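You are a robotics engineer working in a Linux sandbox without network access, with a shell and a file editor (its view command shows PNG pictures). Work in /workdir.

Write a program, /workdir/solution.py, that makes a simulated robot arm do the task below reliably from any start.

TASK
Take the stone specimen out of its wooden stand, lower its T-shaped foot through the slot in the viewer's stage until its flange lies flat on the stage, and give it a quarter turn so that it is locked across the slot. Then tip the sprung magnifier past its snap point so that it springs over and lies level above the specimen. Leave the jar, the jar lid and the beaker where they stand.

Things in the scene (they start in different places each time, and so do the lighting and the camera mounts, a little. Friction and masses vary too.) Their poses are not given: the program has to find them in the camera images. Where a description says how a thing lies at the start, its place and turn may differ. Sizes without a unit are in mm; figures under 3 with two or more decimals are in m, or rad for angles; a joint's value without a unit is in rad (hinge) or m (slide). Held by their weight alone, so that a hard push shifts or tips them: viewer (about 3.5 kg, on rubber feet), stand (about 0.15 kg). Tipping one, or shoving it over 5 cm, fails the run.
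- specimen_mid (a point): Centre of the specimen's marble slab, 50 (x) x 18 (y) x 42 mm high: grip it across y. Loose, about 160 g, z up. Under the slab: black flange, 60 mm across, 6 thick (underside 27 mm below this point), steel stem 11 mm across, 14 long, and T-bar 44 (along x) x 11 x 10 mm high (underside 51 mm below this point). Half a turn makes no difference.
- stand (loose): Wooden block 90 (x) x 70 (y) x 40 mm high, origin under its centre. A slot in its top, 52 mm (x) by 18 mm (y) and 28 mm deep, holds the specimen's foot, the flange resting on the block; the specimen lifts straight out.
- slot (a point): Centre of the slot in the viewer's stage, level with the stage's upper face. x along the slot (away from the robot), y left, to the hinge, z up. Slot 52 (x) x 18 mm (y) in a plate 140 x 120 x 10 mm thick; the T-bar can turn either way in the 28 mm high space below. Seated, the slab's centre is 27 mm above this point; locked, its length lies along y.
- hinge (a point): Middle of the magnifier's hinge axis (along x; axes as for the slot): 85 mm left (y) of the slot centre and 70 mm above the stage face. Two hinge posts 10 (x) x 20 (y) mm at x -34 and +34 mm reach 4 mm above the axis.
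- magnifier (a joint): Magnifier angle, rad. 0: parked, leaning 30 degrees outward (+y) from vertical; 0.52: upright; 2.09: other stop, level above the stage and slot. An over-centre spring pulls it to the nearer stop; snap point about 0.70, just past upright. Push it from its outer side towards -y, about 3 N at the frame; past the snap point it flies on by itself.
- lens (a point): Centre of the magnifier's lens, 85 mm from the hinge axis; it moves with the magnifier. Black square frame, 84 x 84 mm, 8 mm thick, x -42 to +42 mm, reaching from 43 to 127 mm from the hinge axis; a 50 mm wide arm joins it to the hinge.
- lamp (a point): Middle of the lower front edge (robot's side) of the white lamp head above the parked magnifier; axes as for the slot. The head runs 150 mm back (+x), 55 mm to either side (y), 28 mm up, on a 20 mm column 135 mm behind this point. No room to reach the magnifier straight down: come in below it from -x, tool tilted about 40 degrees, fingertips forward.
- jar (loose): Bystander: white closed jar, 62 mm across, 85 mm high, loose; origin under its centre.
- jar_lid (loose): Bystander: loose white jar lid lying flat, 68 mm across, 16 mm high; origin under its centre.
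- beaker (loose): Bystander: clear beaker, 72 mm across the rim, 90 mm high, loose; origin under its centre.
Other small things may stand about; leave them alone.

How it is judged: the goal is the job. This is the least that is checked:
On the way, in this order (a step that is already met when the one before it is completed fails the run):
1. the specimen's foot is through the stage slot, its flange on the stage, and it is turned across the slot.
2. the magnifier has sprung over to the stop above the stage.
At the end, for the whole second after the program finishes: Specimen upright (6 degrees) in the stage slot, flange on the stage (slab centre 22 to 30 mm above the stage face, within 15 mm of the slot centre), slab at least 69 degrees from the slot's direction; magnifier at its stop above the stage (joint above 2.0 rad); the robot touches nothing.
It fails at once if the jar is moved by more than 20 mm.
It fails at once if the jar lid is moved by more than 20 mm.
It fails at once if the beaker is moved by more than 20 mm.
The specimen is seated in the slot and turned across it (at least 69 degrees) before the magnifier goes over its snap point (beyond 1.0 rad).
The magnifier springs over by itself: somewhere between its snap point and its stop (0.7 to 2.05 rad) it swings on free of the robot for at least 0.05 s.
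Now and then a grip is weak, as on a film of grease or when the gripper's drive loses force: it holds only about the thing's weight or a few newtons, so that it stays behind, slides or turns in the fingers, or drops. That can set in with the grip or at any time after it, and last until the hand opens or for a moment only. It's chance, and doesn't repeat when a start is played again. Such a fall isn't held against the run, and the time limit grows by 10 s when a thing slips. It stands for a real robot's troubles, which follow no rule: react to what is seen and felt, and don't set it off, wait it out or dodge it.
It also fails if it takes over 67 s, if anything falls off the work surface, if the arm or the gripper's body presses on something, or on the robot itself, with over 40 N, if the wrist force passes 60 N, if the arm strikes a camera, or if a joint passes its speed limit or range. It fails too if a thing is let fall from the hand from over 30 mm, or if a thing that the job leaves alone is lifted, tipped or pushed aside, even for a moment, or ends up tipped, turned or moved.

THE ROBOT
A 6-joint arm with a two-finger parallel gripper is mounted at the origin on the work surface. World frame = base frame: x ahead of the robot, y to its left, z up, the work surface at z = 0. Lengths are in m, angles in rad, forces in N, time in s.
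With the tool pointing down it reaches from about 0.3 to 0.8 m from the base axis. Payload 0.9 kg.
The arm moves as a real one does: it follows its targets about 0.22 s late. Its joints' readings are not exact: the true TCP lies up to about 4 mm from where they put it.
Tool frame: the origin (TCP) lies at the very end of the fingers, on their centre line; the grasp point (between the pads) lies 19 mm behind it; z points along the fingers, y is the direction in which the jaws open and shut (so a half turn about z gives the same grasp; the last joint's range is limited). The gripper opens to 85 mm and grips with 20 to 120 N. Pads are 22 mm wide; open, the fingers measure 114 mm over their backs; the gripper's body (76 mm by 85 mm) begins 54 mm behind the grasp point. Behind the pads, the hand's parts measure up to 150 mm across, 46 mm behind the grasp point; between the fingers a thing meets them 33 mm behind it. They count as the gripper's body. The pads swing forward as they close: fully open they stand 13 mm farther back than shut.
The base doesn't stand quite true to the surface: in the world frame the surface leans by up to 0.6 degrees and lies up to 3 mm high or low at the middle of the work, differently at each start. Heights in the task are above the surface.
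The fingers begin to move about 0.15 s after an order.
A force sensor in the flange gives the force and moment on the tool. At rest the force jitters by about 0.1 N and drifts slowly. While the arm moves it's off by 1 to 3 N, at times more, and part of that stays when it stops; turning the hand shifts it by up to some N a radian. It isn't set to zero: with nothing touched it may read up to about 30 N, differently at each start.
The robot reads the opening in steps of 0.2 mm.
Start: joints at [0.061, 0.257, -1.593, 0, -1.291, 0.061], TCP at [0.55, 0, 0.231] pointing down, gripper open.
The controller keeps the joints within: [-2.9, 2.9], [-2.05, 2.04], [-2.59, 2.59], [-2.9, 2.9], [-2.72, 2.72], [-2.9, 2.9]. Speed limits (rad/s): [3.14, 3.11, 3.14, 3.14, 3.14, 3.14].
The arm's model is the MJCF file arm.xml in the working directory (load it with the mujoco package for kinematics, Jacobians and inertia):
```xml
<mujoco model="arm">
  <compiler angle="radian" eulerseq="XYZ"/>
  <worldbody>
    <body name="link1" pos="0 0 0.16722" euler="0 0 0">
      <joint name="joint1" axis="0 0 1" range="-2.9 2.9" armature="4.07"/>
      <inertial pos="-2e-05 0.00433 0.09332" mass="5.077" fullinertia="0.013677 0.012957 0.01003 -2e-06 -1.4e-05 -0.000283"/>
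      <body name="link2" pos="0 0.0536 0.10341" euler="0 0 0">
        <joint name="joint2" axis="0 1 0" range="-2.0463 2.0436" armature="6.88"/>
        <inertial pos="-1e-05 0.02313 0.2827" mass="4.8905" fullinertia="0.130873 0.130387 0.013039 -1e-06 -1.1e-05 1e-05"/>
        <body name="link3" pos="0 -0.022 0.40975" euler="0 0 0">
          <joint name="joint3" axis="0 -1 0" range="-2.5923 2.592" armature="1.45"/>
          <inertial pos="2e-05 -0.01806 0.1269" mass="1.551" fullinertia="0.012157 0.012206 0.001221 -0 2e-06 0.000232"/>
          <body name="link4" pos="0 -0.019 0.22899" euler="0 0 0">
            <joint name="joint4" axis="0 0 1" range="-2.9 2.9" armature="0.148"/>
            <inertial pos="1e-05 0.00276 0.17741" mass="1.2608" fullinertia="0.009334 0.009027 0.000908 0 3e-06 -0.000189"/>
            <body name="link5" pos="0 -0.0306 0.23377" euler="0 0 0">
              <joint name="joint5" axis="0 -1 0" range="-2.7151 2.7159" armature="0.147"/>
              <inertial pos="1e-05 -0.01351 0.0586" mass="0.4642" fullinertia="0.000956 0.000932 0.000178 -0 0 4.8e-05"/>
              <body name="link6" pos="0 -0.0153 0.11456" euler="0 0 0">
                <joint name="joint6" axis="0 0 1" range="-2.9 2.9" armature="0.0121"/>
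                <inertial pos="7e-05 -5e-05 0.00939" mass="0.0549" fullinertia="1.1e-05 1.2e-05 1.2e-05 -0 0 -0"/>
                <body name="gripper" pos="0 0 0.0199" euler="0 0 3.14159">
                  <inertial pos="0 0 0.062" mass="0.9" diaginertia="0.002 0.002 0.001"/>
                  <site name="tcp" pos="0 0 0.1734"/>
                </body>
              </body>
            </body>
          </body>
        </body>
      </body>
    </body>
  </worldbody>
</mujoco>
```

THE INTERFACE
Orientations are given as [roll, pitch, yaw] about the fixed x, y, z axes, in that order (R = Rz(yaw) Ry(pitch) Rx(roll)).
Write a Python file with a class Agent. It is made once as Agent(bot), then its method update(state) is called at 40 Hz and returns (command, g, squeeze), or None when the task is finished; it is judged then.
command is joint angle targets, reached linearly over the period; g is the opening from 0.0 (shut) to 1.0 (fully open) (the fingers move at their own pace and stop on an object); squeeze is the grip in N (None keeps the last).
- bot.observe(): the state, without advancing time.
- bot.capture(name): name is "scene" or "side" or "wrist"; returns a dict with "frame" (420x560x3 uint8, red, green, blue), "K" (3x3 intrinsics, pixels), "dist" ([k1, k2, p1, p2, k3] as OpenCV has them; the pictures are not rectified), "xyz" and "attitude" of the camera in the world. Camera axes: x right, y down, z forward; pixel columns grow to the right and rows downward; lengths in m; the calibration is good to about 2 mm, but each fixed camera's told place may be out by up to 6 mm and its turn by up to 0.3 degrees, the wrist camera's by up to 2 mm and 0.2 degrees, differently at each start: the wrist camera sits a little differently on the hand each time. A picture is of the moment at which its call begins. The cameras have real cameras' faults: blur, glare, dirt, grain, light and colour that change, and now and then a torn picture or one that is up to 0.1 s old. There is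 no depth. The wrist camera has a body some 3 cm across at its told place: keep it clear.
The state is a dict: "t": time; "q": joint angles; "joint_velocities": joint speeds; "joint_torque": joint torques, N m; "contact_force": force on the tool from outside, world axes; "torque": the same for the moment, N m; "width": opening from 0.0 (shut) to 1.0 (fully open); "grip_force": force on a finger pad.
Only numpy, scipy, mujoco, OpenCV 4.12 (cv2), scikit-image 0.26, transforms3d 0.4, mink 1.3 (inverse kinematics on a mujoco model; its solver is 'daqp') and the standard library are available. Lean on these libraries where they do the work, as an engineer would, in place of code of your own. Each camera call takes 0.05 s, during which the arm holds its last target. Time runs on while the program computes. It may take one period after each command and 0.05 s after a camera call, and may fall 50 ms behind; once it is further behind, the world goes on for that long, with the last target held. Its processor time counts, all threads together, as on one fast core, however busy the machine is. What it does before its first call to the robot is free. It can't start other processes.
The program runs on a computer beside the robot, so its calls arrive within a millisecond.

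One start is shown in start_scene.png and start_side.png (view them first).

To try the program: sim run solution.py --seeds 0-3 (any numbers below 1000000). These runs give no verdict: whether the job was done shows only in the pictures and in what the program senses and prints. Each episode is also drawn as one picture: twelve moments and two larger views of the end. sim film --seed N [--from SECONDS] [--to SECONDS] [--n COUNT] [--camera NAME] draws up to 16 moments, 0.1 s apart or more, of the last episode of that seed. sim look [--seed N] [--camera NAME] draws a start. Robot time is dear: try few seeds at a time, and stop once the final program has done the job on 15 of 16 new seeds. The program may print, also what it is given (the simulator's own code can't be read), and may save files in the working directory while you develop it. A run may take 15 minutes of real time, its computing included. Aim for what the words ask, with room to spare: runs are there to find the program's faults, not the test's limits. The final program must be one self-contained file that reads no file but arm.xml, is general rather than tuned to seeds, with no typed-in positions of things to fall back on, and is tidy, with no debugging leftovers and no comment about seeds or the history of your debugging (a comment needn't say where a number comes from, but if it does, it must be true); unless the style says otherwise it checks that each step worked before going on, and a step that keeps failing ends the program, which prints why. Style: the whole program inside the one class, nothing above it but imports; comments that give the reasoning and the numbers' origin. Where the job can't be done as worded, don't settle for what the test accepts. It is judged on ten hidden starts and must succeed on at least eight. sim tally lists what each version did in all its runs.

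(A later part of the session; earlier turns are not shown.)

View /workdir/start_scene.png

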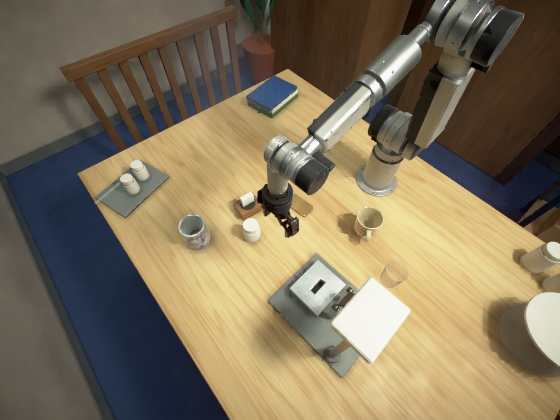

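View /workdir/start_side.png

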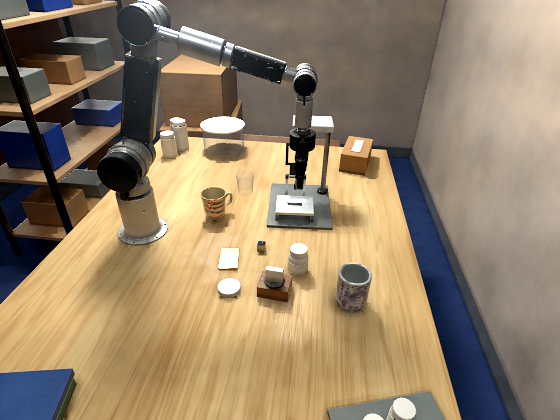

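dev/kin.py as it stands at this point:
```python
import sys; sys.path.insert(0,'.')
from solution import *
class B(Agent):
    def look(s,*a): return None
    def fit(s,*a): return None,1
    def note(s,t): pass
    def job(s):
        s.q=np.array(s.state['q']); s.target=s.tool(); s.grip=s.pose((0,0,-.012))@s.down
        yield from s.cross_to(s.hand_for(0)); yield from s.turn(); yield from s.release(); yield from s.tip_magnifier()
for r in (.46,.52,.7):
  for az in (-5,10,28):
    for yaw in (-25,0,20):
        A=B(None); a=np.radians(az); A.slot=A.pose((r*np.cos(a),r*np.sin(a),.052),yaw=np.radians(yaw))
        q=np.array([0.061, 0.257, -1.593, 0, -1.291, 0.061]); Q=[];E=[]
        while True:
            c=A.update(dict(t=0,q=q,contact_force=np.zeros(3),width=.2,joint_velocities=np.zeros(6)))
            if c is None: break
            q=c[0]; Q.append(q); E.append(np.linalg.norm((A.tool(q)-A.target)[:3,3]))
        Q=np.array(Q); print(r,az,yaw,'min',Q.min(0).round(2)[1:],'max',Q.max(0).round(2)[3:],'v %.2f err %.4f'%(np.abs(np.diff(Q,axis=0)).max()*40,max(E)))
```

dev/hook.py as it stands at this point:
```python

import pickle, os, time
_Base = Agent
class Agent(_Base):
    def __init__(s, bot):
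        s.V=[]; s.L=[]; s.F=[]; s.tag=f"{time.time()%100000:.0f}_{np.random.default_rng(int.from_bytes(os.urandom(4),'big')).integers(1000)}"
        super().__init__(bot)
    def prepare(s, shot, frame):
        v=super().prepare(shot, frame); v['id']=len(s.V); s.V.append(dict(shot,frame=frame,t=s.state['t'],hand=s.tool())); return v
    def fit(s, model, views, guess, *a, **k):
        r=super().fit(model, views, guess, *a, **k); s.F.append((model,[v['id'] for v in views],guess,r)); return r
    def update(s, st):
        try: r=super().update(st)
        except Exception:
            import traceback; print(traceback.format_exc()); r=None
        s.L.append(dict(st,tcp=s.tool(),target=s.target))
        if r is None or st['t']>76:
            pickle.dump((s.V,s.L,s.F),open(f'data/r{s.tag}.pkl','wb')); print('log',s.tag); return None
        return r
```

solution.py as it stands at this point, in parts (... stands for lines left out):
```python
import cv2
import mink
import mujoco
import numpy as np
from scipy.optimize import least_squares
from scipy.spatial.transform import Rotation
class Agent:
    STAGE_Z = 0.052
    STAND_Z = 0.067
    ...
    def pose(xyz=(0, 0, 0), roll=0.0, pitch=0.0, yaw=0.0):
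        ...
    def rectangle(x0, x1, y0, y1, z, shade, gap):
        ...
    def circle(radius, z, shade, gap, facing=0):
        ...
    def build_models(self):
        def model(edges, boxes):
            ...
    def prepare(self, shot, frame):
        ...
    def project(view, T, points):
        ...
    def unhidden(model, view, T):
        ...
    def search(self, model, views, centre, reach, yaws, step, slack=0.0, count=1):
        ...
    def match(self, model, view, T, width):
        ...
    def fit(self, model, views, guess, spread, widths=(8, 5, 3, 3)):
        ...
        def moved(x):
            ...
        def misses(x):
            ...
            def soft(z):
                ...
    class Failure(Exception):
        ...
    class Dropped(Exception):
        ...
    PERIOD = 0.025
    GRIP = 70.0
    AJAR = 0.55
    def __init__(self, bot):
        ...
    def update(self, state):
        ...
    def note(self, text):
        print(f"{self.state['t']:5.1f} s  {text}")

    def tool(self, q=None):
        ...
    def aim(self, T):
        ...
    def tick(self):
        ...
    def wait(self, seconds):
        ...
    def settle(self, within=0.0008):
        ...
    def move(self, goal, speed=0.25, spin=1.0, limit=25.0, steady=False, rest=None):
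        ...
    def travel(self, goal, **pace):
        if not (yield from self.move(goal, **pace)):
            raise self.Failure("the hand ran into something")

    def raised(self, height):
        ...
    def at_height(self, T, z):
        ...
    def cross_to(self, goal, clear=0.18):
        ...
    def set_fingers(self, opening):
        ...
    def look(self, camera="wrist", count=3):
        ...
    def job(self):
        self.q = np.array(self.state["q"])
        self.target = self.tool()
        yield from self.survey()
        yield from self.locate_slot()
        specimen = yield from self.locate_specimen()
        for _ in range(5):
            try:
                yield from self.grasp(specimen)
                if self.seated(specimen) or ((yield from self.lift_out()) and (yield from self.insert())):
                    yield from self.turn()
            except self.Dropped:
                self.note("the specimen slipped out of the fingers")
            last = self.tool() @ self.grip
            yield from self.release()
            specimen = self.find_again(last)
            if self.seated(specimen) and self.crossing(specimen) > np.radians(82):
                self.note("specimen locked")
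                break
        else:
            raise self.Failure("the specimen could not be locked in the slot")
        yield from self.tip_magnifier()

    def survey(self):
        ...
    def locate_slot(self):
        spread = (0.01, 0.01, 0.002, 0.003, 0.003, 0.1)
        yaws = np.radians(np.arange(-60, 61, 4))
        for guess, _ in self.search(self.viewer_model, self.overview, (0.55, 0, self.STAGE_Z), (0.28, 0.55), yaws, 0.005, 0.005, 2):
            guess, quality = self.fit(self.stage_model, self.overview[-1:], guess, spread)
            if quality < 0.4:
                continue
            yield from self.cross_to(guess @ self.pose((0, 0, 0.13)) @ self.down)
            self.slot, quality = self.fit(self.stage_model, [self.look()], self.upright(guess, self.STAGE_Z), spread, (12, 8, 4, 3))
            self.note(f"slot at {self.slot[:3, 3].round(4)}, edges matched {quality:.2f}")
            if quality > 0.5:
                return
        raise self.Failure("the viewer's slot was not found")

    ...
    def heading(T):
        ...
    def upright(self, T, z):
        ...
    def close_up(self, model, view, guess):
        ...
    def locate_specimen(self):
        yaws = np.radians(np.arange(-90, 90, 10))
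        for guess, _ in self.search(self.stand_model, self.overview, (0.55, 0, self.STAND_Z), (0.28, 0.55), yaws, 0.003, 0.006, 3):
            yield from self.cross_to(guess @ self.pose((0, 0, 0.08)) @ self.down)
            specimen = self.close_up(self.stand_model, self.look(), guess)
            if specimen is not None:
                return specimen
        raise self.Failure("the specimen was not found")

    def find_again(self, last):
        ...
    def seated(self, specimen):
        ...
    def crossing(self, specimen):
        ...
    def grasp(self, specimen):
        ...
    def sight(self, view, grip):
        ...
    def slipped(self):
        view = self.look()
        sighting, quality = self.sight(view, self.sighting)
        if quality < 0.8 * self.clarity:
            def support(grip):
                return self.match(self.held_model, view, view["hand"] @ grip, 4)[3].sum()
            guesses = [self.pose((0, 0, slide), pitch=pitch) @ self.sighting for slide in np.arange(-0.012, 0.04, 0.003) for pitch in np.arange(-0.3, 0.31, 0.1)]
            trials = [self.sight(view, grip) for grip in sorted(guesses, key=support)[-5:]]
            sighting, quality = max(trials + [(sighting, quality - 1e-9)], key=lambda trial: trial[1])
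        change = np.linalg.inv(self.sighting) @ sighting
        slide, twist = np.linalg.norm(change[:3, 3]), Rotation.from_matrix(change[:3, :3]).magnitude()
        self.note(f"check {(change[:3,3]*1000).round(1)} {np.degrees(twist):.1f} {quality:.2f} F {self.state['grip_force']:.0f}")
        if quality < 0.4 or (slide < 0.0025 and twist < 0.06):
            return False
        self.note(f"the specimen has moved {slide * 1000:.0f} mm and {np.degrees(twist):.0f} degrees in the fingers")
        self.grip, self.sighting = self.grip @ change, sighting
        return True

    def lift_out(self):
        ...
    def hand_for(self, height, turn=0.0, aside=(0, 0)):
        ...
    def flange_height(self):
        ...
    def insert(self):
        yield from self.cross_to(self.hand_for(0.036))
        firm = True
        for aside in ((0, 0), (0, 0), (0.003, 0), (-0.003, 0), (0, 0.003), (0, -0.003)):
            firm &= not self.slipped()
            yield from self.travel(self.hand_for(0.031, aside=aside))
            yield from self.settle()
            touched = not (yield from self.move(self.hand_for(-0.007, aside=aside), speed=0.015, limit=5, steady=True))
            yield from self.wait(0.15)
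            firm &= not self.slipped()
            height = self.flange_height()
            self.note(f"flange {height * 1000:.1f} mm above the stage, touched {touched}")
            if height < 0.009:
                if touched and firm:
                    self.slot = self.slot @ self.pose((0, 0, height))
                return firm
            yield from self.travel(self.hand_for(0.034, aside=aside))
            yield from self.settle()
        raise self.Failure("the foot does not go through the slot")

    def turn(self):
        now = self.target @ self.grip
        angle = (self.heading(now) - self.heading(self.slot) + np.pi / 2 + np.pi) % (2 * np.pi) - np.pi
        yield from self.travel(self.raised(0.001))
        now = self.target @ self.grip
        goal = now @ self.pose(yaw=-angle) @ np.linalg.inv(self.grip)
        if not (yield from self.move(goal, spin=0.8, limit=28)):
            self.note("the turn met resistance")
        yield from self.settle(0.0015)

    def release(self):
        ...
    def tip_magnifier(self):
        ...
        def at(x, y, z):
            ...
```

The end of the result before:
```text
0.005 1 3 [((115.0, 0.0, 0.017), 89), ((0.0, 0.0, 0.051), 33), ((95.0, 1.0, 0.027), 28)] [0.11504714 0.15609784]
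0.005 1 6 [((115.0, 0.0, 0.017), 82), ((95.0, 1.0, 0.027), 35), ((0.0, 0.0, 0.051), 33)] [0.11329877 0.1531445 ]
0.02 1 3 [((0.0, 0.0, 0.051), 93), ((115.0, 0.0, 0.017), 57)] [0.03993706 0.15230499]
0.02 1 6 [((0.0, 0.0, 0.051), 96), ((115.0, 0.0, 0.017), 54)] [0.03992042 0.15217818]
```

```bash
cd /workdir; cp solution.py dev/v2.py; cat > solution.py <<'E'
import cv2
import mink
import mujoco
import numpy as np
from scipy.optimize import least_squares
from scipy.spatial.transform import Rotation


class Agent:
    """Locks the specimen in the viewer's stage, then tips the magnifier over it.

    Things are found by matching their known edges to the pictures, since colour and
    brightness change too much from start to start to be trusted. The job is a generator
    that yields once per control period. Poses are 4x4 matrices, in m and rad. The
    specimen's frame is at its slab's centre, the viewer's at the slot.
    """

    class Failure(Exception):
        """The job can't go on; the message says why."""

    class Dropped(Exception):
        """The fingers hold nothing although they should."""

    PERIOD = 0.025
    SQUEEZE = 70.0        # N: ample for 160 g, with some left to add when the grip weakens
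    FULL_OPENING = 0.085

    # The task doesn't give the viewer's heights; these were triangulated from pictures
    # and rounded. They only guide the cameras: the seat itself is found by touch.
    STAGE_Z = 0.050
    BASE_Z = 0.012
    STAND_Z = 0.040
    FLANGE = 0.027        # slab centre above the flange's underside
    FOOT = 0.051          # slab centre above the T-bar's underside

    # Two ways the specimen rests off its foot, as (lean towards its +y, height of the
    # slab's centre), worked out from its sizes.
    PROPPED = (np.radians(45.6), 0.040)     # on the flange's rim and the T-bar
    FALLEN = (np.radians(116.6), 0.017)     # on the flange's rim and the slab's top edge

    def __init__(self, bot):
        cv2.setNumThreads(1)    # all threads' time counts, so more of them gain nothing
        self.bot = bot
        self.arm = mink.Configuration(mujoco.MjModel.from_xml_path("arm.xml"))
        self.ik_task = mink.FrameTask("tcp", "site", position_cost=1.0, orientation_cost=0.3)
        self.ik_limits = [mink.ConfigurationLimit(self.arm.model, min_distance_from_limits=0.03)]
        self.build_models()
        self.down = self.pose(roll=np.pi)    # tool pointing down, wrist camera on the +x side
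        self.opening = 1.0
        self.holding = False
        self.weak = False
        self.forces = []
        self.script = self.job()

    def update(self, state):
        self.state = state
        self.forces = self.forces[-7:] + [np.array(state["contact_force"])]
        try:
            next(self.script)
        except StopIteration:
            return None
        except self.Failure as why:
            self.note(f"giving up: {why}")
            return None
        return self.q, self.opening, 120.0 if self.weak else self.SQUEEZE

    def note(self, text):
        print(f"{self.state['t']:5.1f} s  {text}")

    # ------------------------------------------------------------------ the job

    def job(self):
        self.q = np.array(self.state["q"])
        self.target = self.tool()
        yield from self.survey()
        yield from self.locate_slot()
        specimen = yield from self.locate_stand()
        # Each round takes the specimen as far as one grip will, lets go of it where it is
        # supported, and looks at the result. One round is enough unless the grip slips.
        for _ in range(7):
            try:
                yield from self.advance(specimen)
            except self.Dropped:
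                self.note("the specimen is not in the fingers")
            last = self.tool() @ self.grip
            yield from self.release()
            specimen = yield from self.find_again(last)
            # Across the slot means within 8 degrees of square.
            if self.seated(specimen) and abs(specimen[:3, 0] @ self.slot[:3, 0]) < np.sin(np.radians(8)):
                self.note("the specimen is locked across the slot")
                break
        else:
            raise self.Failure("the specimen could not be locked in the slot")
        yield from self.tip_magnifier()

    def advance(self, specimen):
        lean = self.lean(specimen)
        yield from self.grasp(specimen)
        if lean > np.pi / 2:
            yield from self.prop_up()
            return
        self.measure_grip()
        if self.seated(specimen):
            yield from self.turn()
        elif (yield from self.lift_out()):
            firm = yield from self.insert()
            # A slipped or slanting grip is renewed before the turn.
            if firm and lean < 0.4:
                yield from self.turn()

    def survey(self):
        """Raise the hand out of the fixed cameras' way, its own camera looking straight down."""
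        yield from self.travel(self.pose((0.45, 0, 0.46), pitch=-0.32) @ self.down)
        yield from self.settle(0.003)
        self.overview = [self.look(camera) for camera in ("scene", "side", "wrist")]

    def search_table(self, model, z, yaws, step, count):
        """Search the arm's reach ahead of it. The fixed cameras may be placed 6 mm out."""
        return self.search(model, self.overview, self.pose((0.55, 0, z)), (0.28, 0.55), yaws, step, 0.006, count)

    def locate_slot(self):
        """Measure the slot from straight above it, in nearly the pose that will insert the
        foot, so that the arm's own errors are the same both times and cancel."""
        spread = (0.01, 0.01, 0.002, 0.003, 0.003, 0.1)
        for guess, _ in self.search_table(self.viewer_model, self.STAGE_Z, np.radians(np.arange(-60, 61, 4)), 0.005, 2):
            guess, quality = self.fit(self.stage_model, self.overview[-1], guess, spread)
            if quality < 0.4:
                continue
            yield from self.cross_to(guess @ self.pose((0, 0, 0.13)) @ self.down)
            for _ in range(2):
                self.slot, quality = self.fit(self.stage_model, self.look(), self.resting(guess, self.STAGE_Z), spread, (12, 8, 4, 3))
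                if quality > 0.5:
                    self.note(f"slot at {self.slot[:3, 3].round(3)}, {quality:.0%} of its edges seen")
                    return
        raise self.Failure("the viewer's slot was not found")

    def locate_stand(self):
        """Return the pose of the specimen in its stand."""
        yaws = np.radians(np.arange(-90, 90, 10))
        for guess, _ in self.search_table(self.stand_model, self.STAND_Z + self.FLANGE, yaws, 0.003, 3):
            yield from self.cross_to(guess @ self.pose((0, 0, 0.08)) @ self.down)
            for _ in range(2):
                specimen = self.close_up([guess])
                if specimen is not None:
                    self.stand = specimen
                    return specimen
        raise self.Failure("the specimen was not found")

    def grasp(self, specimen):
        """Grip from above with the fingertips 12 mm past the slab's centre, which leaves 9 mm
        to the flange. A leaning specimen is taken by its ends, the only upright faces it has."""
        azimuth = np.arctan2(specimen[1, 3], specimen[0, 3])
        self.by_ends = self.lean(specimen) > 0.4
        if self.by_ends:
            # The camera goes on the side the slab leans to. Where that is beyond the last
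            # joint's range the hand stops short, and closing turns the specimen the rest.
            twist = self.wrap(self.heading(specimen) + np.pi / 2 - azimuth)
            specimen = self.resting(specimen, specimen[2, 3], self.lean(specimen), np.clip(twist, -2.75, 2.75) - twist)
            hand = self.resting(specimen, specimen[2, 3], turn=np.pi / 2) @ self.pose((0.003, 0, -0.012)) @ self.down
            width = 0.050
        else:
            # Of the two equal grips take the one that twists the wrist least or, in the
            # slot, the one that keeps the camera away from the magnifier.
            wanted = self.heading(self.slot) - np.pi / 4 if self.seated(specimen) else azimuth
            if np.cos(self.heading(specimen) - wanted) < 0:
                specimen = specimen @ self.pose(yaw=np.pi)
            hand = specimen @ self.pose((0, 0, -0.012)) @ self.down
            width = 0.018
        self.grip = np.linalg.inv(hand) @ specimen
        self.opening = (width + 0.027) / self.FULL_OPENING    # no wider: the jar may stand close by
        above = self.pose((0, 0, 0.045)) @ hand
        if np.trace(above[:3, :3].T @ self.target[:3, :3]) < 2.5:    # a large turn is made up high
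            yield from self.cross_to(above)
        yield from self.travel(above)
        yield from self.travel(hand, speed=0.06, limit=10)
        yield from self.settle()
        yield from self.set_fingers(0.0)
        self.width = self.state["width"] * self.FULL_OPENING
        if abs(self.width - width) > 0.005:
            raise self.Dropped
        self.holding = True

    def lift_out(self):
        """Lift by 15 mm, with the foot still in the stand, and see whether the specimen comes
        along. If the grip is poor, set it back and return False."""
        rest = self.target @ self.grip
        yield from self.travel(self.raised(0.015), speed=0.05)
        yield from self.settle(0.002)
        if not self.slipped() and not self.weak:
            return True
        drop = np.clip((self.target @ self.grip)[2, 3] - rest[2, 3], 0.0, 0.015)
        yield from self.feel(self.raised(-drop))
        return False

    def insert(self):
        """Lower the foot through the slot until the flange lies on the stage. Return whether
        the grip stayed firm."""
        # The foot hangs 24 mm below the flange and has about 4 mm of play each way in the
        # slot. After a miss the slot is measured anew, then tried 3 mm to each side.
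        yield from self.cross_to(self.hand_for(0.036))
        firm = True
        for attempt, aside in enumerate([(0, 0), (0, 0), (0.003, 0), (-0.003, 0), (0, 0.003), (0, -0.003)]):
            firm &= not self.slipped()
            if attempt == 1 or (attempt == 0 and self.by_ends):
                slot, quality = self.fit(self.stage_model, self.look(), self.slot, (0.004, 0.004, 0.001, 0.001, 0.001, 0.01))
                if quality > 0.35:
                    self.slot = slot
            yield from self.travel(self.hand_for(0.031, aside))
            yield from self.settle()
            touched = yield from self.feel(self.hand_for(-0.009, aside))
            # A weak grip gives way before the touch is felt, so the height is taken from
            # where the camera sees the specimen in the hand.
            firm &= not self.slipped() and touched and not self.weak
            height = (np.linalg.inv(self.slot) @ self.tool() @ self.grip)[2, 3] - self.FLANGE
            if height < 0.010:
                self.note(f"flange on the stage, {height * 1000:+.1f} mm from the expected height")
                if firm:
                    self.slot = self.slot @ self.pose((0, 0, height))
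                return firm
            self.note(f"the foot stopped {height * 1000:.0f} mm short")
            yield from self.travel(self.hand_for(0.036, aside))
            yield from self.settle()
        raise self.Failure("the foot does not go through the slot")

    def hand_for(self, height, aside=(0, 0)):
        """The tool pose that holds the flange at this height over the slot."""
        return self.slot @ self.pose((*aside, self.FLANGE + height)) @ np.linalg.inv(self.grip)

    def turn(self):
        """Turn the specimen square to the slot: clockwise, so that the camera swings away
        from the magnifier. Easing off by 1 mm keeps the flange in light contact."""
        yield from self.travel(self.raised(0.001))
        now = self.target @ self.grip
        angle = self.wrap(self.heading(self.slot) - np.pi / 2 - self.heading(now))
        if not (yield from self.move(now @ self.pose(yaw=angle) @ np.linalg.inv(self.grip), spin=0.8, limit=30)):
            self.note("the turn met resistance")
        yield from self.settle(0.002)

    def release(self):
        self.holding = self.weak = False
        yield from self.set_fingers(0.9 if self.by_ends else 0.55)
        yield from self.travel(self.raised(0.09))
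        yield from self.settle(0.0015)

    def prop_up(self):
        """Righting a fallen specimen takes 117 degrees, more than the hand can tilt. Do the
        first 71 and leave it propped on the stage beside the slot, for a second grip. Both
        times the hand leans to the viewer's -y, where nothing of the viewer is in the way."""
        lean, height = self.PROPPED
        spot = self.slot @ self.pose((0, -0.018, height))

        def hand(lean, above):
            return spot @ self.pose((0, 0, above), roll=-lean) @ np.linalg.inv(self.grip)

        yield from self.cross_to(hand(self.FALLEN[0], 0.09))
        yield from self.travel(hand(lean, 0.06))
        yield from self.travel(hand(lean, 0.012), speed=0.1)
        yield from self.settle(0.002)
        yield from self.feel(hand(lean, -0.010))

    def find_again(self, last):
        """Return the specimen's pose after the hand has left it, or lost it, at pose `last`."""
        if self.by_ends:    # the hand is tilted or twisted: go back to the usual view
            yield from self.cross_to(self.pose((last[0, 3], last[1, 3], 0.19), yaw=self.heading(self.slot)) @ self.down)
        for _ in range(2):
            specimen = self.close_up(self.ways_to_rest(last, self.lean(last)))
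            if specimen is not None:
                return specimen

        self.note("looking for the fallen specimen")
        self.opening = 1.0
        yield from self.cross_to(self.pose((last[0, 3], last[1, 3], 0.27), yaw=self.heading(self.slot)) @ self.down)
        view, candidates = self.look(), []
        for surface in (0.0, self.STAGE_Z):
            for lean, height in ((0.0, self.FOOT), self.FALLEN):
                start = self.resting(last, surface + height, lean)
                found = self.search(self.model_for(start), [view], start, (0.2, 0.2), np.radians(np.arange(0, 360, 10)), 0.003, count=2)
                candidates += [(*self.fit(self.model_for(start), view, T, (0.005, 0.005, 0.005, 0.01, 0.01, 0.1), (4, 3)), lean) for T, _ in found]
        for guess, _, lean in sorted(candidates, key=lambda candidate: -candidate[1])[:3]:
            # 60 mm back from it, which brings the camera nearly overhead.
            yield from self.cross_to(self.pose((guess[0, 3] - 0.06, guess[1, 3], max(0.14, guess[2, 3] + 0.09))) @ self.down)
            specimen = self.close_up(self.ways_to_rest(guess, lean))
            if specimen is not None:
                return specimen
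        raise self.Failure("the specimen has fallen out of sight, or lies in a way the hand can't take it")

    def ways_to_rest(self, T, lean):
        """The poses in which a specimen at about this place and lean can be at rest."""
        x, y, _ = (np.linalg.inv(self.slot) @ T)[:3, 3]
        from_stand = np.linalg.norm((T - self.stand)[:2, 3])
        if abs(x) < 0.07 and abs(y) < 0.06:
            surface = self.slot[2, 3]
        elif -0.1 < x < 0.14 and -0.089 < y < 0.217:
            surface = self.BASE_Z
        else:
            surface = self.STAND_Z if from_stand < 0.035 else 0.0
        if lean > 0.4:
            lean, height = self.FALLEN if lean > np.pi / 2 else self.PROPPED
            return [self.resting(T, surface + height, lean)]
        in_a_slot = min(np.hypot(x, y), from_stand) < 0.03
        return [self.resting(T, surface + height) for height in [self.FOOT] + [self.FLANGE] * bool(in_a_slot)]

    def seated(self, specimen):
        x, y, z = (np.linalg.inv(self.slot) @ specimen)[:3, 3]
        return np.hypot(x, y) < 0.012 and abs(z - self.FLANGE) < 0.010 and self.lean(specimen) < 0.1

    def tip_magnifier(self):
        """Reach in under the lamp with shut fingers and sweep the frame's near side to -y."""
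        # A tilt of about 40 degrees lines the tool up with the forearm, where the wrist is
        # singular. Heading at least 0.25 rad to the right of the arm's plane avoids that.
        x, y = (self.slot @ [0, 0.05, 0, 1])[:2]
        swing = min(0.0, np.arctan2(y, x) - self.heading(self.slot) - 0.25)

        def at(x, y, z):
            return self.slot @ self.pose((x, y, z), pitch=-np.radians(42), yaw=swing) @ self.down

        # The frame's near side is at x = -42 mm and, parked, its top at y = 149 mm. The
        # fingertips go 15 mm past that side, which keeps the camera over 20 mm clear of the
        # lamp (lower front edge triangulated at x = -20, z = 240 mm). The sweep ends with
        # the frame at about 1 rad: well past the snap point, and with most of its swing to go.
        self.opening = 0.0
        yield from self.travel(at(-0.075, 0.02, 0.18))
        for depth in (-0.027, -0.021):
            yield from self.travel(at(-0.075, 0.17, 0.18))
            yield from self.travel(at(depth, 0.17, 0.135), speed=0.1, limit=10)
            yield from self.move(at(depth, 0.055, 0.14), speed=0.06, limit=15)
            yield from self.wait(0.3)
            yield from self.travel(at(-0.075, 0.04, 0.18))
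            yield from self.settle(0.002)
            level = self.slot @ self.pose((0, 0, 0.07))
            _, quality = self.fit(self.frame_model, self.look(), level, (0.002, 0.002, 0.003, 0.01, 0.01, 0.01), (7, 4, 3))
            if quality > 0.42:
                self.note(f"the magnifier lies level, {quality:.0%} of its edges seen")
                return
        raise self.Failure("the magnifier was not seen to spring over")

    # ------------------------------------------------------------------ the specimen in the hand

    def measure_grip(self):
        """Note where the specimen sits in the hand. The same camera measures the slot, so the
        error of its mount cancels. It still rests where it was, so its lean is known."""
        view = self.look()
        self.grip_model = self.specimen_model if self.by_ends else self.held_model
        seen, quality = self.fit(self.grip_model, view, view["hand"] @ self.grip, (0.004, 0.004, 0.003, 0.002, 0.002, 0.002))
        if quality > 0.4:
            self.grip = np.linalg.inv(view["hand"]) @ seen
        self.sighting, self.clarity = self.sight(view, self.grip)

    def sight(self, view, grip):
        """Fit the held specimen, free only to slide along the pads and turn between them."""
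        spread = (0.001, 0.005, 0.005, 0.02, 0.002, 0.002) if self.by_ends else (0.005, 0.001, 0.005, 0.002, 0.02, 0.002)
        seen, quality = self.fit(self.grip_model, view, view["hand"] @ grip, spread, (7, 4, 3))
        return np.linalg.inv(view["hand"]) @ seen, quality

    def slipped(self):
        """Whether the specimen has moved in the fingers; if so self.grip follows it. Sightings
        are compared with each other, so that the fit's own bias drops out."""
        view = self.look()
        trials = [self.sight(view, self.sighting)]
        if trials[0][1] < 0.8 * self.clarity:
            guesses = [self.pose((0, 0, slide), pitch=pitch) @ self.sighting
                       for slide in np.arange(-0.012, 0.04, 0.003) for pitch in np.arange(-0.3, 0.31, 0.1)]
            guesses.sort(key=lambda grip: self.match(self.grip_model, view, view["hand"] @ grip, 4)[3].sum())
            trials += [(grip, quality - 0.05) for grip, quality in (self.sight(view, guess) for guess in guesses[-5:])]
        sighting, quality = max(trials, key=lambda trial: trial[1])
        change = np.linalg.inv(self.sighting) @ sighting
        slide, twist = np.linalg.norm(change[:3, 3]), Rotation.from_matrix(change[:3, :3]).magnitude()
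        if quality < 0.4 or (slide < 0.003 and twist < 0.06):    # no more than the fit's scatter
            return False
        self.note(f"the specimen has moved {slide * 1000:.0f} mm and {np.degrees(twist):.0f} degrees in the fingers")
        self.grip, self.sighting = self.grip @ change, sighting
        return True

    # ------------------------------------------------------------------ motion

    def tool(self, q=None):
        self.arm.update(self.state["q"] if q is None else q)
        return self.arm.get_transform_frame_to_world("tcp", "site").as_matrix()

    def aim(self, T):
        """Set the joint targets for this tool pose, at no more than 70% of the speed limits."""
        self.arm.update(self.q)
        self.ik_task.set_target(mink.SE3.from_matrix(T))
        for _ in range(2):
            step = mink.solve_ik(self.arm, [self.ik_task], 1.0, "daqp", damping=1e-6, limits=self.ik_limits)
            self.arm.integrate_inplace(step, 1.0)
        step = self.arm.q - self.q
        self.q = self.q + step / max(1.0, np.abs(step).max() / (2.2 * self.PERIOD))
        self.target = T

    def tick(self):
        """Let one period pass, watching the grip."""
        yield
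        if not self.holding:
            return
        if self.state["width"] * self.FULL_OPENING < self.width - 0.008:
            self.holding = False
            raise self.Dropped
        if self.state["grip_force"] < 0.6 * self.SQUEEZE and not self.weak:
            self.note("the grip has weakened; squeezing harder")
            self.weak = True

    def wait(self, seconds):
        for _ in range(round(seconds / self.PERIOD)):
            yield from self.tick()

    def settle(self, within=0.0008):
        """Wait, a second at most, until the lagging arm stands at its target."""
        for _ in range(40):
            yield from self.tick()
            error = np.linalg.norm((self.tool() - self.target)[:3, 3])
            if error < within and np.abs(self.state["joint_velocities"]).max() < 0.02:
                return

    def move(self, goal, speed=0.25, spin=1.0, limit=25.0, steady=False):
        """Move the tool in a straight line at a mean speed and spin: smoothly, or at a steady
        pace. Stop and return False if the force changes by more than limit."""
        start = self.target
        shift = (goal - start)[:3, 3]
        turn = Rotation.from_matrix(goal[:3, :3] @ start[:3, :3].T).as_rotvec()
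        seconds = max(np.linalg.norm(shift) / speed, np.linalg.norm(turn) / spin)
        ticks = int(np.hypot(seconds, 0.0 if steady else 0.4) / self.PERIOD) + 1
        rest = np.mean(self.forces, axis=0)    # the sensor has no true zero
        for k in range(1, ticks + 1 + 10 * steady):    # a steady move also watches through the lag
            u = min(k / ticks, 1.0)
            u = u if steady else u ** 3 * (10 - 15 * u + 6 * u * u)
            T = np.eye(4)
            T[:3, :3] = Rotation.from_rotvec(u * turn).as_matrix() @ start[:3, :3]
            T[:3, 3] = start[:3, 3] + u * shift
            self.aim(T)
            yield from self.tick()
            if np.linalg.norm(np.mean(self.forces[-2:], axis=0) - rest) > limit:
                self.aim(self.tool())    # the target runs ahead of the arm: take it back
                return False
        return True

    def travel(self, goal, **pace):
        if not (yield from self.move(goal, **pace)):
            raise self.Failure("the hand ran into something")

    def feel(self, goal):
        """Creep towards the goal and return whether something was touched. 5 N is above the
        sensor's error in motion."""
        reached = yield from self.move(goal, speed=0.013, limit=5, steady=True)
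        yield from self.wait(0.15)
        return not reached

    def raised(self, height):
        return self.pose((0, 0, height)) @ self.target

    def cross_to(self, goal):
        """Go up, across and down. At 0.18 m the carried foot is 50 mm above the beaker."""
        if self.target[2, 3] < 0.175:
            yield from self.travel(self.raised(0.18 - self.target[2, 3]))
        # The shorter way round can lead through the last joint's stop: then go by halves.
        here, there = (self.wrap(self.heading(T) - np.arctan2(T[1, 3], T[0, 3])) for T in (self.target, goal))
        if abs(there - here) > 2.4:
            yield from self.travel(self.target @ self.pose(yaw=(here - there) / 2))
        if goal[2, 3] < 0.175:
            yield from self.travel(self.pose((0, 0, 0.18 - goal[2, 3])) @ goal)
        yield from self.travel(goal)
        yield from self.settle()

    def set_fingers(self, opening):
        """Order an opening and wait until the fingers have started and stopped again."""
        self.opening = opening
        yield from self.wait(0.3)
        for _ in range(30):
            before = self.state["width"]
            yield from self.wait(0.075)
            if abs(self.state["width"] - before) < 0.004:
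                return

    # ------------------------------------------------------------------ poses

    @staticmethod
    def pose(xyz=(0, 0, 0), roll=0.0, pitch=0.0, yaw=0.0):
        T = np.eye(4)
        T[:3, :3] = Rotation.from_euler("xyz", [roll, pitch, yaw]).as_matrix()
        T[:3, 3] = xyz
        return T

    @staticmethod
    def wrap(angle):
        return (angle + np.pi) % (2 * np.pi) - np.pi

    @staticmethod
    def heading(T):
        return np.arctan2(T[1, 0], T[0, 0])

    @staticmethod
    def lean(T):
        return np.arccos(np.clip(T[2, 2], -1, 1))

    def resting(self, T, z, lean=0.0, turn=0.0):
        """T's place and heading (plus turn), at height z and leaning towards its own +y."""
        return self.pose((T[0, 3], T[1, 3], z), roll=-lean, yaw=self.heading(T) + turn)

    # ------------------------------------------------------------------ edge models

    # A model is a list of points on a thing's edges, and boxes that can hide them, given in mm.
    # Each row holds: point (3), direction along the edge (3), outward direction (3), shade
    # (+1 brighter inside, -1 darker, 0 either), facing (+1 an outline only where it faces
    # the camera, -1 only where it faces away, 0 always).

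    @staticmethod
    def line(a, b, outward, shade, gap):
        a, b = np.array(a, float), np.array(b, float)
        length = np.linalg.norm(b - a)
        points = np.linspace(a, b, max(2, round(length / gap)) + 2)[1:-1]
        return np.array([[*point / 1000, *(b - a) / length, *outward, shade, 0] for point in points])

    def rectangle(self, x0, x1, y0, y1, z, shade, gap):
        corners = [(x0, y0, z), (x1, y0, z), (x1, y1, z), (x0, y1, z)]
        outwards = [(0, -1, 0), (1, 0, 0), (0, 1, 0), (-1, 0, 0)]
        return np.vstack([self.line(corners[i], corners[(i + 1) % 4], outwards[i], shade, gap) for i in range(4)])

    @staticmethod
    def circle(radius, z, shade, gap, facing=0):
        angles = np.linspace(0, 2 * np.pi, round(2 * np.pi * radius / gap), endpoint=False)
        return np.array([[radius * c / 1000, radius * s / 1000, z / 1000, -s, c, 0, c, s, 0, shade, facing]
                         for c, s in zip(np.cos(angles), np.sin(angles))])

    def build_models(self):
        def model(edges, boxes=()):
            return {"edges": np.vstack(edges), "boxes": np.reshape(boxes, (-1, 3, 2)) / 1000}

        line, rect, circle = self.line, self.rectangle, self.circle
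        # The last outline is the viewer's base plate, triangulated from pictures.
        self.viewer_model = model([rect(-70, 70, -60, 60, 0, 1, 20), rect(-26, 26, -9, 9, 0, -1, 8),
                                   rect(-100, 140, -89, 217, -38, 0, 35)], [(-70, 70, -60, 60, -10, 0)])
        self.stage_model = model([rect(-70, 70, -60, 60, 0, 1, 5), rect(-26, 26, -9, 9, 0, -1, 2.5)])
        self.frame_model = model([rect(-42, 42, -42, 42, 4, -1, 3), rect(-34, 34, -34, 34, 4, 1, 3)])

        slab = (-25, 25, -9, 9, -21, 21)
        self.stand_model = model([rect(-25, 25, -9, 9, 21, 1, 7), rect(-25, 25, -9, 9, -21, 1, 7),
                                  circle(30, -21, -1, 8), rect(-45, 45, -35, 35, -27, 0, 12)], [slab])
        # The flange is black all over, so only its outline shows: one rim on each side.
        specimen = [rect(-25, 25, -9, 9, 21, 1, 2), rect(-25, 25, -9, 9, -21, 1, 2),
                    circle(30, -21, -1, 2.5, -1), circle(30, -27, -1, 2.5, 1)]
        specimen += [line((x, y, -20), (x, y, 20), (0, y / 9, 0), 1, 4) for x in (-25, 25) for y in (-9, 9)]
        self.specimen_model = model(specimen, [slab])
        self.held_model = model(specimen, [slab, (-11, 11, 9.1, 30, -12, 40), (-11, 11, -30, -9.1, -12, 40)])
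        # Fallen, it shows its -y face, the flange's underside and the T-bar.
        fallen = [circle(30, -21, -1, 2.5, 1), circle(30, -27, -1, 2.5, -1),
                  line((-25, -9, 21), (25, -9, 21), (0, 0, 1), 0, 2), line((-22, 5.5, -51), (22, 5.5, -51), (0, 0, -1), 0, 3)]
        fallen += [line((x, -9, -10), (x, -9, 21), (x / 25, 0, 0), 0, 2) for x in (-25, 25)]
        fallen += [line((x, -5.5, -51), (x, -5.5, -41), (x / 22, 0, 0), 0, 3) for x in (-22, 22)]
        self.fallen_model = model(fallen, [slab, (-22, 22, -5.5, 5.5, -51, -41), (-5.5, 5.5, -5.5, 5.5, -41, -27)])

    def model_for(self, specimen):
        return self.fallen_model if self.lean(specimen) > np.pi / 2 else self.specimen_model

    # ------------------------------------------------------------------ vision

    def look(self, camera="wrist"):
        """Take a view, with the arm at rest. The median of three pictures is free of tears."""
        hand = self.tool(self.bot.observe()["q"])
        shots = [self.bot.capture(camera) for _ in range(3)]
        a, b, c = (shot["frame"] for shot in shots)
        median = np.maximum(np.minimum(a, b), np.minimum(np.maximum(a, b), c))
        return dict(self.prepare(shots[0], median), hand=hand)

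    def prepare(self, shot, frame):
        """Log brightness and log red/blue ratio: their edges don't depend on the exposure."""
        light = np.log(frame.astype(np.float32) + 15)
        image = np.dstack([light.mean(axis=2), (light[..., 0] - light[..., 2]) / 2])
        return {"image": image, "K": shot["K"], "dist": shot["dist"], "pose": self.pose(shot["xyz"], *shot["attitude"])}

    def close_up(self, guesses):
        """The specimen's pose within 30 mm of whichever guess the wrist camera bears out, or None."""
        view, results = self.look(), []
        for guess in guesses:
            model = self.model_for(guess)
            yaws = self.heading(guess) + np.radians(np.arange(-40, 41, 4))
            guess, _ = self.search(model, [view], guess, (0.03, 0.03), yaws, 0.0015)[0]
            results.append(self.fit(model, view, guess, (0.005, 0.005, 0.0015, 0.003, 0.003, 0.1), (5, 4, 3)))
        specimen, quality = max(results, key=lambda result: result[1])
        if quality < 0.6:
            return None
        self.note(f"specimen at {specimen[:3, 3].round(3)}, leaning {np.degrees(self.lean(specimen)):.0f} degrees, "
                  f"{quality:.0%} of its edges seen")
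        return specimen

    @staticmethod
    def project(view, T, points):
        """Pixels of points given in frame T. As cv2.projectPoints, which is too slow for whole
        grids because it also works out its Jacobian."""
        M = np.linalg.inv(view["pose"]) @ T
        p = points @ M[:3, :3].T + M[:3, 3]
        x, y = (p[..., i] / np.maximum(p[..., 2], 1e-3) for i in (0, 1))
        k1, k2, p1, p2, k3 = view["dist"]
        r2 = x * x + y * y
        gain = 1 + r2 * (k1 + r2 * (k2 + r2 * k3)) + 2 * (p1 * y + p2 * x)
        return np.stack([x * gain + p2 * r2, y * gain + p1 * r2], axis=-1) * view["K"].diagonal()[:2] + view["K"][:2, 2]

    @staticmethod
    def visible(model, view, T):
        """The model's edge points that the camera can see. Boxes are shrunk by 0.2 mm so that
        an edge isn't hidden by the face it lies on."""
        edges = model["edges"]
        ray = (np.linalg.inv(T) @ view["pose"])[:3, 3] - edges[:, :3] + 1e-9
        seen = edges[:, 10] * (ray * edges[:, 6:9]).sum(axis=1) >= 0
        for box in model["boxes"]:
            a, b = (box[:, 0] + 2e-4 - edges[:, :3]) / ray, (box[:, 1] - 2e-4 - edges[:, :3]) / ray
            seen &= np.maximum(np.minimum(a, b).max(axis=1), 0) > np.maximum(a, b).min(axis=1)
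        return edges[seen]

    def slopes(self, view, image, grid, z):
        """Warp the picture onto the level plane at z and return its edges' directions there:
        the cosine and sine of twice the angle (either shade) and of the angle (shade matters).
        They fade for contrasts under about 4% a cell, such as the wood's grain."""
        uv = self.project(view, self.pose((0, 0, z)), grid).astype(np.float32)
        flat = cv2.remap(image, uv, None, cv2.INTER_LINEAR, borderValue=(np.nan, np.nan))
        gx, gy = (np.nan_to_num(cv2.Sobel(flat, -1, *order, scale=1 / 8)) for order in ((0, 1), (1, 0)))
        both = np.ones(2, np.float32)
        norm = (gx * gx + gy * gy) @ both + 0.04 ** 2
        return (gx * gx - gy * gy) @ both / norm, 2 * (gx * gy) @ both / norm, gx[..., 0] / np.sqrt(norm), gy[..., 0] / np.sqrt(norm)

    def search(self, model, views, start, reach, yaws, step, slack=0.0, count=1):
        """Score every place within reach (x, y) of start, at each yaw, by how well the pictures'
        edge directions agree with the model's; views may disagree by slack. Return the best
        few (pose, score), all at start's height and lean."""
        pad = int(np.linalg.norm(model["edges"][:, :3], axis=1).max() / step) + 2
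        nx, ny = (2 * int(r / step) + 1 for r in reach)
        xs, ys = (c + step * (np.arange(n + 2 * pad) - n // 2 - pad) for c, n in zip(start[:2, 3], (nx, ny)))
        grid = np.stack([*np.meshgrid(xs, ys, indexing="ij"), np.zeros((len(xs), len(ys)))], axis=-1)
        poses = [self.pose(start[:3, 3], roll=-self.lean(start), yaw=yaw) for yaw in yaws]
        total = np.zeros((len(yaws), nx, ny), np.float32)
        for view in views:
            pixel = np.linalg.norm((view["pose"] - start)[:3, 3]) / view["K"][0, 0]
            image = cv2.GaussianBlur(view["image"], (0, 0), max(0.6, 0.6 * step / pixel))
            planes, responses = {}, {}
            for T, scores in zip(poses, total):
                edges = self.visible(model, view, T)
                points, along, outward = (edges[:, i:i + 3] @ T[:3, :3].T for i in (0, 3, 6))
                across = along[:, 1] - 1j * along[:, 0]
                across *= np.sign(across.real * outward[:, 0] + across.imag * outward[:, 1])
                # Heights are rounded to two cells and directions to 15 degrees, so that many
                # points share one response map. Upright edges have no direction in the plane.
                cells = np.rint(points / [step, step, 2 * step]).astype(int)
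                sectors = np.rint(np.angle(across) * 12 / np.pi).astype(int) % 24
                usable = np.abs(across) > 0.2
                score = np.zeros((nx, ny), np.float32)
                for (i, j, level), sector, shade in zip(cells[usable], sectors[usable], edges[usable, 9]):
                    if level not in planes:
                        planes[level] = self.slopes(view, image, grid, start[2, 3] + 2 * step * level)
                    if (level, sector, shade) not in responses:
                        a = sector * np.pi / 12
                        weights = np.float32([np.cos(2 * a), np.sin(2 * a), -shade * np.cos(a), -shade * np.sin(a)])
                        responses[level, sector, shade] = sum(w * plane for w, plane in zip(weights, planes[level]))
                    score += responses[level, sector, shade][pad + i:pad + i + nx, pad + j:pad + j + ny]
                size = 2 * round(slack / step) + 1
                scores += (0.8 * cv2.dilate(score, np.ones((size, size))) + 0.2 * score) / usable.sum()
        found, near = [], int(0.04 / step)
        for _ in range(count):
            k, i, j = np.unravel_index(total.argmax(), total.shape)
            found.append((self.pose((xs[i + pad] - start[0, 3], ys[j + pad] - start[1, 3], 0)) @ poses[k], total[k, i, j]))
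            total[:, max(0, i - near):i + near, max(0, j - near):j + near] = -np.inf
        return found

    def match(self, model, view, T, width):
        """Look up to width pixels to either side of each visible edge point for the picture's
        edge. Return the points' rows, the pixels found, their normals and a trust from 0 to 1."""
        edges = self.visible(model, view, T)
        uv, along, outward = (self.project(view, T, edges[:, :3] + 1e-4 * offset) for offset in (0, edges[:, 3:6], edges[:, 6:9]))
        normal = (along - uv)[:, ::-1] * [1, -1]
        normal /= np.linalg.norm(normal, axis=1, keepdims=True) + 1e-12
        normal *= np.sign(((outward - uv) * normal).sum(axis=1, keepdims=True))
        inside = ((uv > width + 3) & (uv < np.array(view["image"].shape[1::-1]) - width - 4)).all(axis=1)
        edges, uv, normal = edges[inside], uv[inside], normal[inside]
        if not len(edges):
            return edges, uv, normal, np.zeros(0)
        # Profiles across the edge in quarter pixels, differenced over two pixels.
        offsets = np.arange(-width - 1, width + 1.01, 0.25)
        lines = (uv[:, None] + offsets[:, None] * normal[:, None]).astype(np.float32)
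        side = (normal[:, None, ::-1] * [1, -1]).astype(np.float32)
        profile = sum(cv2.remap(view["image"], lines + k * side, None, cv2.INTER_CUBIC) for k in (-1.5, 0, 1.5)) / 3
        light = np.exp(profile[..., 0])
        drop = (light[:, :-8] - light[:, 8:]) / light.mean(axis=1, keepdims=True)
        tint = profile[:, :-8, 1] - profile[:, 8:, 1]
        strength = np.hypot(np.where(drop * edges[:, 9:10] < 0, 0.4 * drop, drop), tint)
        peaks = np.zeros_like(strength)
        peaks[:, 1:-1] = strength[:, 1:-1] * (strength[:, 1:-1] >= np.maximum(strength[:, :-2], strength[:, 2:]))
        offsets = offsets[4:-4]
        best = (peaks * np.exp(-(offsets / width) ** 2)).argmax(axis=1)
        trust = np.clip((peaks[np.arange(len(best)), best] - 0.03) / 0.09, 0, 1)    # 3% contrast is grain, 12% an edge
        return edges, uv + offsets[best, None] * normal, normal, trust

    def fit(self, model, view, guess, spread, widths=(8, 5, 3, 3)):
        """Refine a pose on the picture's edges. spread is how far the guess may be out along
        and about its own axes. Return the pose and the share of edge points that agree with it."""
        def moved(x):
            step = x[:6] * spread
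            T = self.pose(step[:3])
            T[:3, :3] = Rotation.from_rotvec(step[3:]).as_matrix()
            return guess @ T

        def misses(x):
            # The seventh unknown is bloom: bright faces look up to a pixel too large.
            return ((self.project(view, moved(x), edges[:, :3]) - uv) * normal).sum(axis=1) + 0.5 * x[6] * edges[:, 9]

        def cauchy(z):
            return np.array([scale * np.log1p(z / scale), scale / (scale + z), -scale / (scale + z) ** 2])

        x = np.zeros(7)
        for width in widths:
            edges, uv, normal, trust = self.match(model, view, moved(x), width)
            if len(trust) < 20:
                return guess, 0.0
            # Neighbouring points err together, so each is weighted as good to 2.5 pixels only.
            # The loss lets go of points beyond a quarter width, and of the guess beyond 3 spreads.
            scale = np.r_[np.full(len(trust), 0.4 * width / 4), np.full(7, 3.0)] ** 2
            x = least_squares(lambda x: np.r_[0.4 * np.sqrt(trust) * misses(x), x], x, loss=cauchy, max_nfev=8).x
        return moved(x), float(np.mean(trust * (np.abs(misses(x)) < 1.5)))
E
sed -i "s/def fit(s, model, views, guess, \*a, \*\*k):/def fit(s, model, view, guess, *a, **k):/; s/super().fit(model, views, guess/super().fit(model, view, guess/; s/\[v\['id'\] for v in views\]/[view['id']]/" dev/hook.py
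sed -i 's/A.unhidden/A.visible/g' dev/view.py dev/zoom.py
cat > dev/kin.py <<'E'
import sys; sys.path.insert(0,'.')
from solution import *
class B(Agent):
    def look(s,*a): return None
    def fit(s,*a): return None,0
    def note(s,t): pass
    def slipped(s): return False
    def measure_grip(s): pass
    def tick(s): yield
    def job(s):
        s.q=np.array(s.state['q']); s.target=s.tool()
        yield from s.advance(s.pose((.52,-.15,.017),roll=-s.FALLEN[0],yaw=s.fy)); yield from s.release()
        yield from s.cross_to(s.slot@s.pose((0,0,.14))@s.down)
        yield from s.advance(s.slot@s.pose((0,-.018,.04),roll=-s.PROPPED[0])); yield from s.release()
        yield from s.cross_to(s.slot@s.pose((0,0,.14))@s.down)
k=0
for r in (.5,.7):
  for az in (-5,28):
    for yaw in (-20,15):
        A=B(None); a=np.radians(az); A.slot=A.pose((r*np.cos(a),r*np.sin(a),.052),yaw=np.radians(yaw)); A.fy=k*.8+.5; k+=1
        q=np.array([0.061, 0.257, -1.593, 0, -1.291, 0.061]); Q=[];E=[]
        while True:
            c=A.update(dict(t=0,q=q,contact_force=np.zeros(3),width=.05/.085,joint_velocities=np.zeros(6)))
            if c is None: break
            q=c[0]; Q.append(q); E.append(np.abs(A.tool(q)-A.target).max())
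        Q=np.array(Q); print(r,az,yaw,len(Q)/40,'min',Q.min(0).round(2)[1:],'max',Q.max(0).round(2)[2:],'v %.2f err %.4f'%(np.abs(np.diff(Q,axis=0)).max()*40,max(E)))
E
python dev/kin.py
cat > dev/t3.py <<'E'
import sys,pickle,glob,time; sys.path.insert(0,'.')
from solution import *
A=Agent(None); A.state={'t':0}
for f in sorted(glob.glob('data/r*.pkl')):
    V,L,F=pickle.load(open(f,'rb')); P=[A.prepare(c,c['frame']) for c in V]; A.overview=P[:3]
    a=A.search_table(A.viewer_model,.05,np.radians(np.arange(-60,61,4)),.005,2); b=A.search_table(A.stand_model,.067,np.radians(np.arange(-90,90,10)),.003,2)
    print(f,[round(float(s),2) for _,s in a+b]); A.look=lambda:P[4]; t=time.time(); A.stand=A.close_up([b[0][0]]); print('   ',time.time()-t)
    A.slot=F[1][3][0]; m,ids,g,r=[x for x in F if len(x[0]['boxes'])==1][-1]; A.look=lambda:P[ids[0]]
    for w in A.ways_to_rest(r[0],0): A.close_up([w])
    print('   no frame:',[round(A.fit(A.frame_model,P[i],A.slot@A.pose((0,0,.07)),(0.002, 0.002, 0.003, 0.01, 0.01, 0.01), (7, 4, 3))[1],2) for i in (3,ids[0])])
E
python dev/t3.py
```

```text
0.5 -5 -20 27.65 min [ 0.02 -2.04 -0.   -1.56 -2.54] max [-1.59  1.12 -0.82  0.33] v 2.20 err 0.1928
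0.5 -5 15 32.7 min [ 0.14 -1.88 -0.   -1.95 -2.53] max [-1.33  0.83 -0.82  2.81] v 2.20 err 0.0154
0.5 28 -20 31.175 min [-0.15 -2.32 -0.   -1.29 -2.72] max [-1.59  1.6  -0.58  2.39] v 2.20 err 0.4711
0.5 28 15 30.225 min [ 0.02 -2.02 -0.   -1.59 -2.54] max [-1.59  1.1  -0.82  1.59] v 2.20 err 0.1423
0.7 -5 -20 27.95 min [ 0.25 -1.8  -0.   -1.54 -2.23] max [-1.14  1.21 -0.83  0.79] v 2.20 err 0.1332
0.7 -5 15 26.6 min [ 0.26 -1.8  -0.   -2.14 -2.2 ] max [-0.35  1.08 -0.83  0.06] v 2.08 err 0.0000
0.7 28 -20 26.45 min [ 0.26 -1.84 -0.   -1.36 -2.45] max [-1.14  1.69 -0.52  0.89] v 2.20 err 0.4566
0.7 28 15 27.975 min [ 0.25 -1.81 -0.   -1.58 -2.22] max [-1.14  1.19 -0.82  0.27] v 2.20 err 0.0935
data/r17379_707.pkl [3.82, 1.78, 2.8, 1.24]
  0.0 s  specimen at [ 0.594 -0.299  0.066], leaning 0 degrees, 96% of its edges seen
    0.03210091590881348
  0.0 s  specimen at [0.655 0.084 0.08 ], leaning 0 degrees, 84% of its edges seen
   no frame: [0.2, 0.09]
data/r17639_353.pkl [3.69, 1.96, 2.71, 1.21]
  0.0 s  specimen at [ 0.546 -0.421  0.066], leaning 0 degrees, 97% of its edges seen
    0.030081510543823242
  0.0 s  specimen at [ 0.61  -0.006  0.077], leaning 0 degrees, 87% of its edges seen
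   no frame: [0.26, 0.25]
data/r17639_47.pkl [3.58, 1.37, 3.06, 1.42]
  0.0 s  specimen at [ 0.48  -0.258  0.066], leaning 0 degrees, 95% of its edges seen
    0.030185699462890625
  0.0 s  specimen at [0.532 0.213 0.078], leaning 0 degrees, 81% of its edges seen
   no frame: [0.31, 0.26]
data/r17639_844.pkl [3.67, 1.51, 2.83, 1.3]
  0.0 s  specimen at [ 0.611 -0.266  0.066], leaning 0 degrees, 97% of its edges seen
    0.03116631507873535
  0.0 s  specimen at [0.616 0.14  0.076], leaning 0 degrees, 83% of its edges seen
   no frame: [0.34, 0.25]
data/r17639_911.pkl [3.71, 1.44, 2.95, 1.03]
  0.0 s  specimen at [ 0.432 -0.094  0.065], leaning 0 degrees, 95% of its edges seen
    0.02997303009033203
  0.0 s  specimen at [0.477 0.183 0.076], leaning 0 degrees, 86% of its edges seen
   no frame: [0.24, 0.22]
data/r17668_437.pkl [3.32, 1.57, 2.19, 1.45]
  0.0 s  specimen at [ 0.376 -0.198  0.065], leaning 0 degrees, 92% of its edges seen
    0.0328221321105957
  0.0 s  specimen at [0.517 0.088 0.077], leaning 0 degrees, 74% of its edges seen
   no frame: [0.46, 0.28]
data/r17670_532.pkl [3.78, 1.66, 3.17, 1.36]
  0.0 s  specimen at [ 0.463 -0.201  0.068], leaning 0 degrees, 85% of its edges seen
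    0.02924346923828125
  0.0 s  specimen at [0.526 0.032 0.079], leaning 0 degrees, 95% of its edges seen
   no frame: [0.4, 0.25]
```

```bash
cd /workdir; python - <<'E'
s=open('solution.py').read()
def rep(a,b):
    global s
    assert s.count(a)==1,a
    s=s.replace(a,b)
rep('''at no more than 70% of the speed limits."""''','''at no more than 70% of the speed limits.
        Return whether they get there within this period."""''')
rep('''        self.q = self.q + step / max(1.0, np.abs(step).max() / (2.2 * self.PERIOD))
        self.target = T
''','''        periods = np.abs(step).max() / (2.2 * self.PERIOD)
        self.q = self.q + step / max(1.0, periods)
        self.target = T
        return periods <= 1.0
''')
rep('''        for k in range(1, ticks + 1 + 10 * steady):    # a steady move also watches through the lag
''','''        k, pace = 0.0, 1.0
        while k < ticks + 10 * steady:    # a steady move also watches through the lag
            k += pace
''')
rep('''            self.aim(T)
            yield from self.tick()
''','''            # Slow down along the line where the joints can't keep up.
            pace = min(1.0, 1.1 * pace) if self.aim(T) else max(0.1, 0.7 * pace)
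            yield from self.tick()
''')
open('solution.py','w').write(s)
E
python dev/kin.py
cat > dev/t4.py <<'E'
import sys,pickle,glob,time; sys.path.insert(0,'.')
from solution import *
A=Agent(None); A.state={'t':0}
for f in sorted(glob.glob('data/r*.pkl')):
    V,L,F=pickle.load(open(f,'rb')); P=[A.prepare(c,c['frame']) for c in V]
    A.slot=F[1][3][0]; m,ids,g,r=[x for x in F if len(x[0]['boxes'])==1][-1]
    lv=A.slot@A.pose((0,0,.07)); pos=12 if '707' in f else -1
    print([round(float(A.search(A.frame_model,[P[i]],lv,(.008,.008),[A.heading(lv)],.0015)[0][1]),2) for i in (2,3,ids[0],pos)])
E
python dev/t4.py
```

```text
0.5 -5 -20 28.125 min [ 0.   -2.04 -0.   -1.56 -2.54] max [-1.59  1.12 -0.82  0.33] v 2.20 err 0.0036
0.5 -5 15 32.85 min [ 0.14 -1.88 -0.   -1.95 -2.53] max [-1.33  0.83 -0.82  2.81] v 2.20 err 0.0023
0.5 28 -20 32.4 min [-0.18 -2.33 -0.01 -1.29 -2.72] max [-1.59  1.6  -0.49  2.39] v 2.20 err 0.0032
0.5 28 15 30.725 min [ 0.01 -2.02 -0.   -1.59 -2.54] max [-1.59  1.1  -0.82  1.59] v 2.20 err 0.0038
0.7 -5 -20 28.3 min [ 0.25 -1.8  -0.   -1.54 -2.23] max [-1.14  1.21 -0.83  0.79] v 2.20 err 0.0032
0.7 -5 15 26.6 min [ 0.26 -1.8  -0.   -2.14 -2.2 ] max [-0.35  1.08 -0.83  0.06] v 2.08 err 0.0000
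0.7 28 -20 27.425 min [ 0.26 -1.84 -0.01 -1.36 -2.45] max [-1.14  1.69 -0.47  0.89] v 2.20 err 0.0033
0.7 28 15 28.275 min [ 0.25 -1.81 -0.   -1.58 -2.22] max [-1.14  1.19 -0.82  0.27] v 2.20 err 0.0036
[0.49, 0.52, 0.18, 1.12]
[0.34, 0.55, 0.38, 1.31]
[0.17, 0.48, 0.2, 1.12]
[0.42, 0.7, 0.07, 1.3]
[0.31, 0.63, 0.15, 1.17]
[0.23, 0.58, 0.26, 1.01]
[0.02, 0.49, 0.26, 1.36]
```

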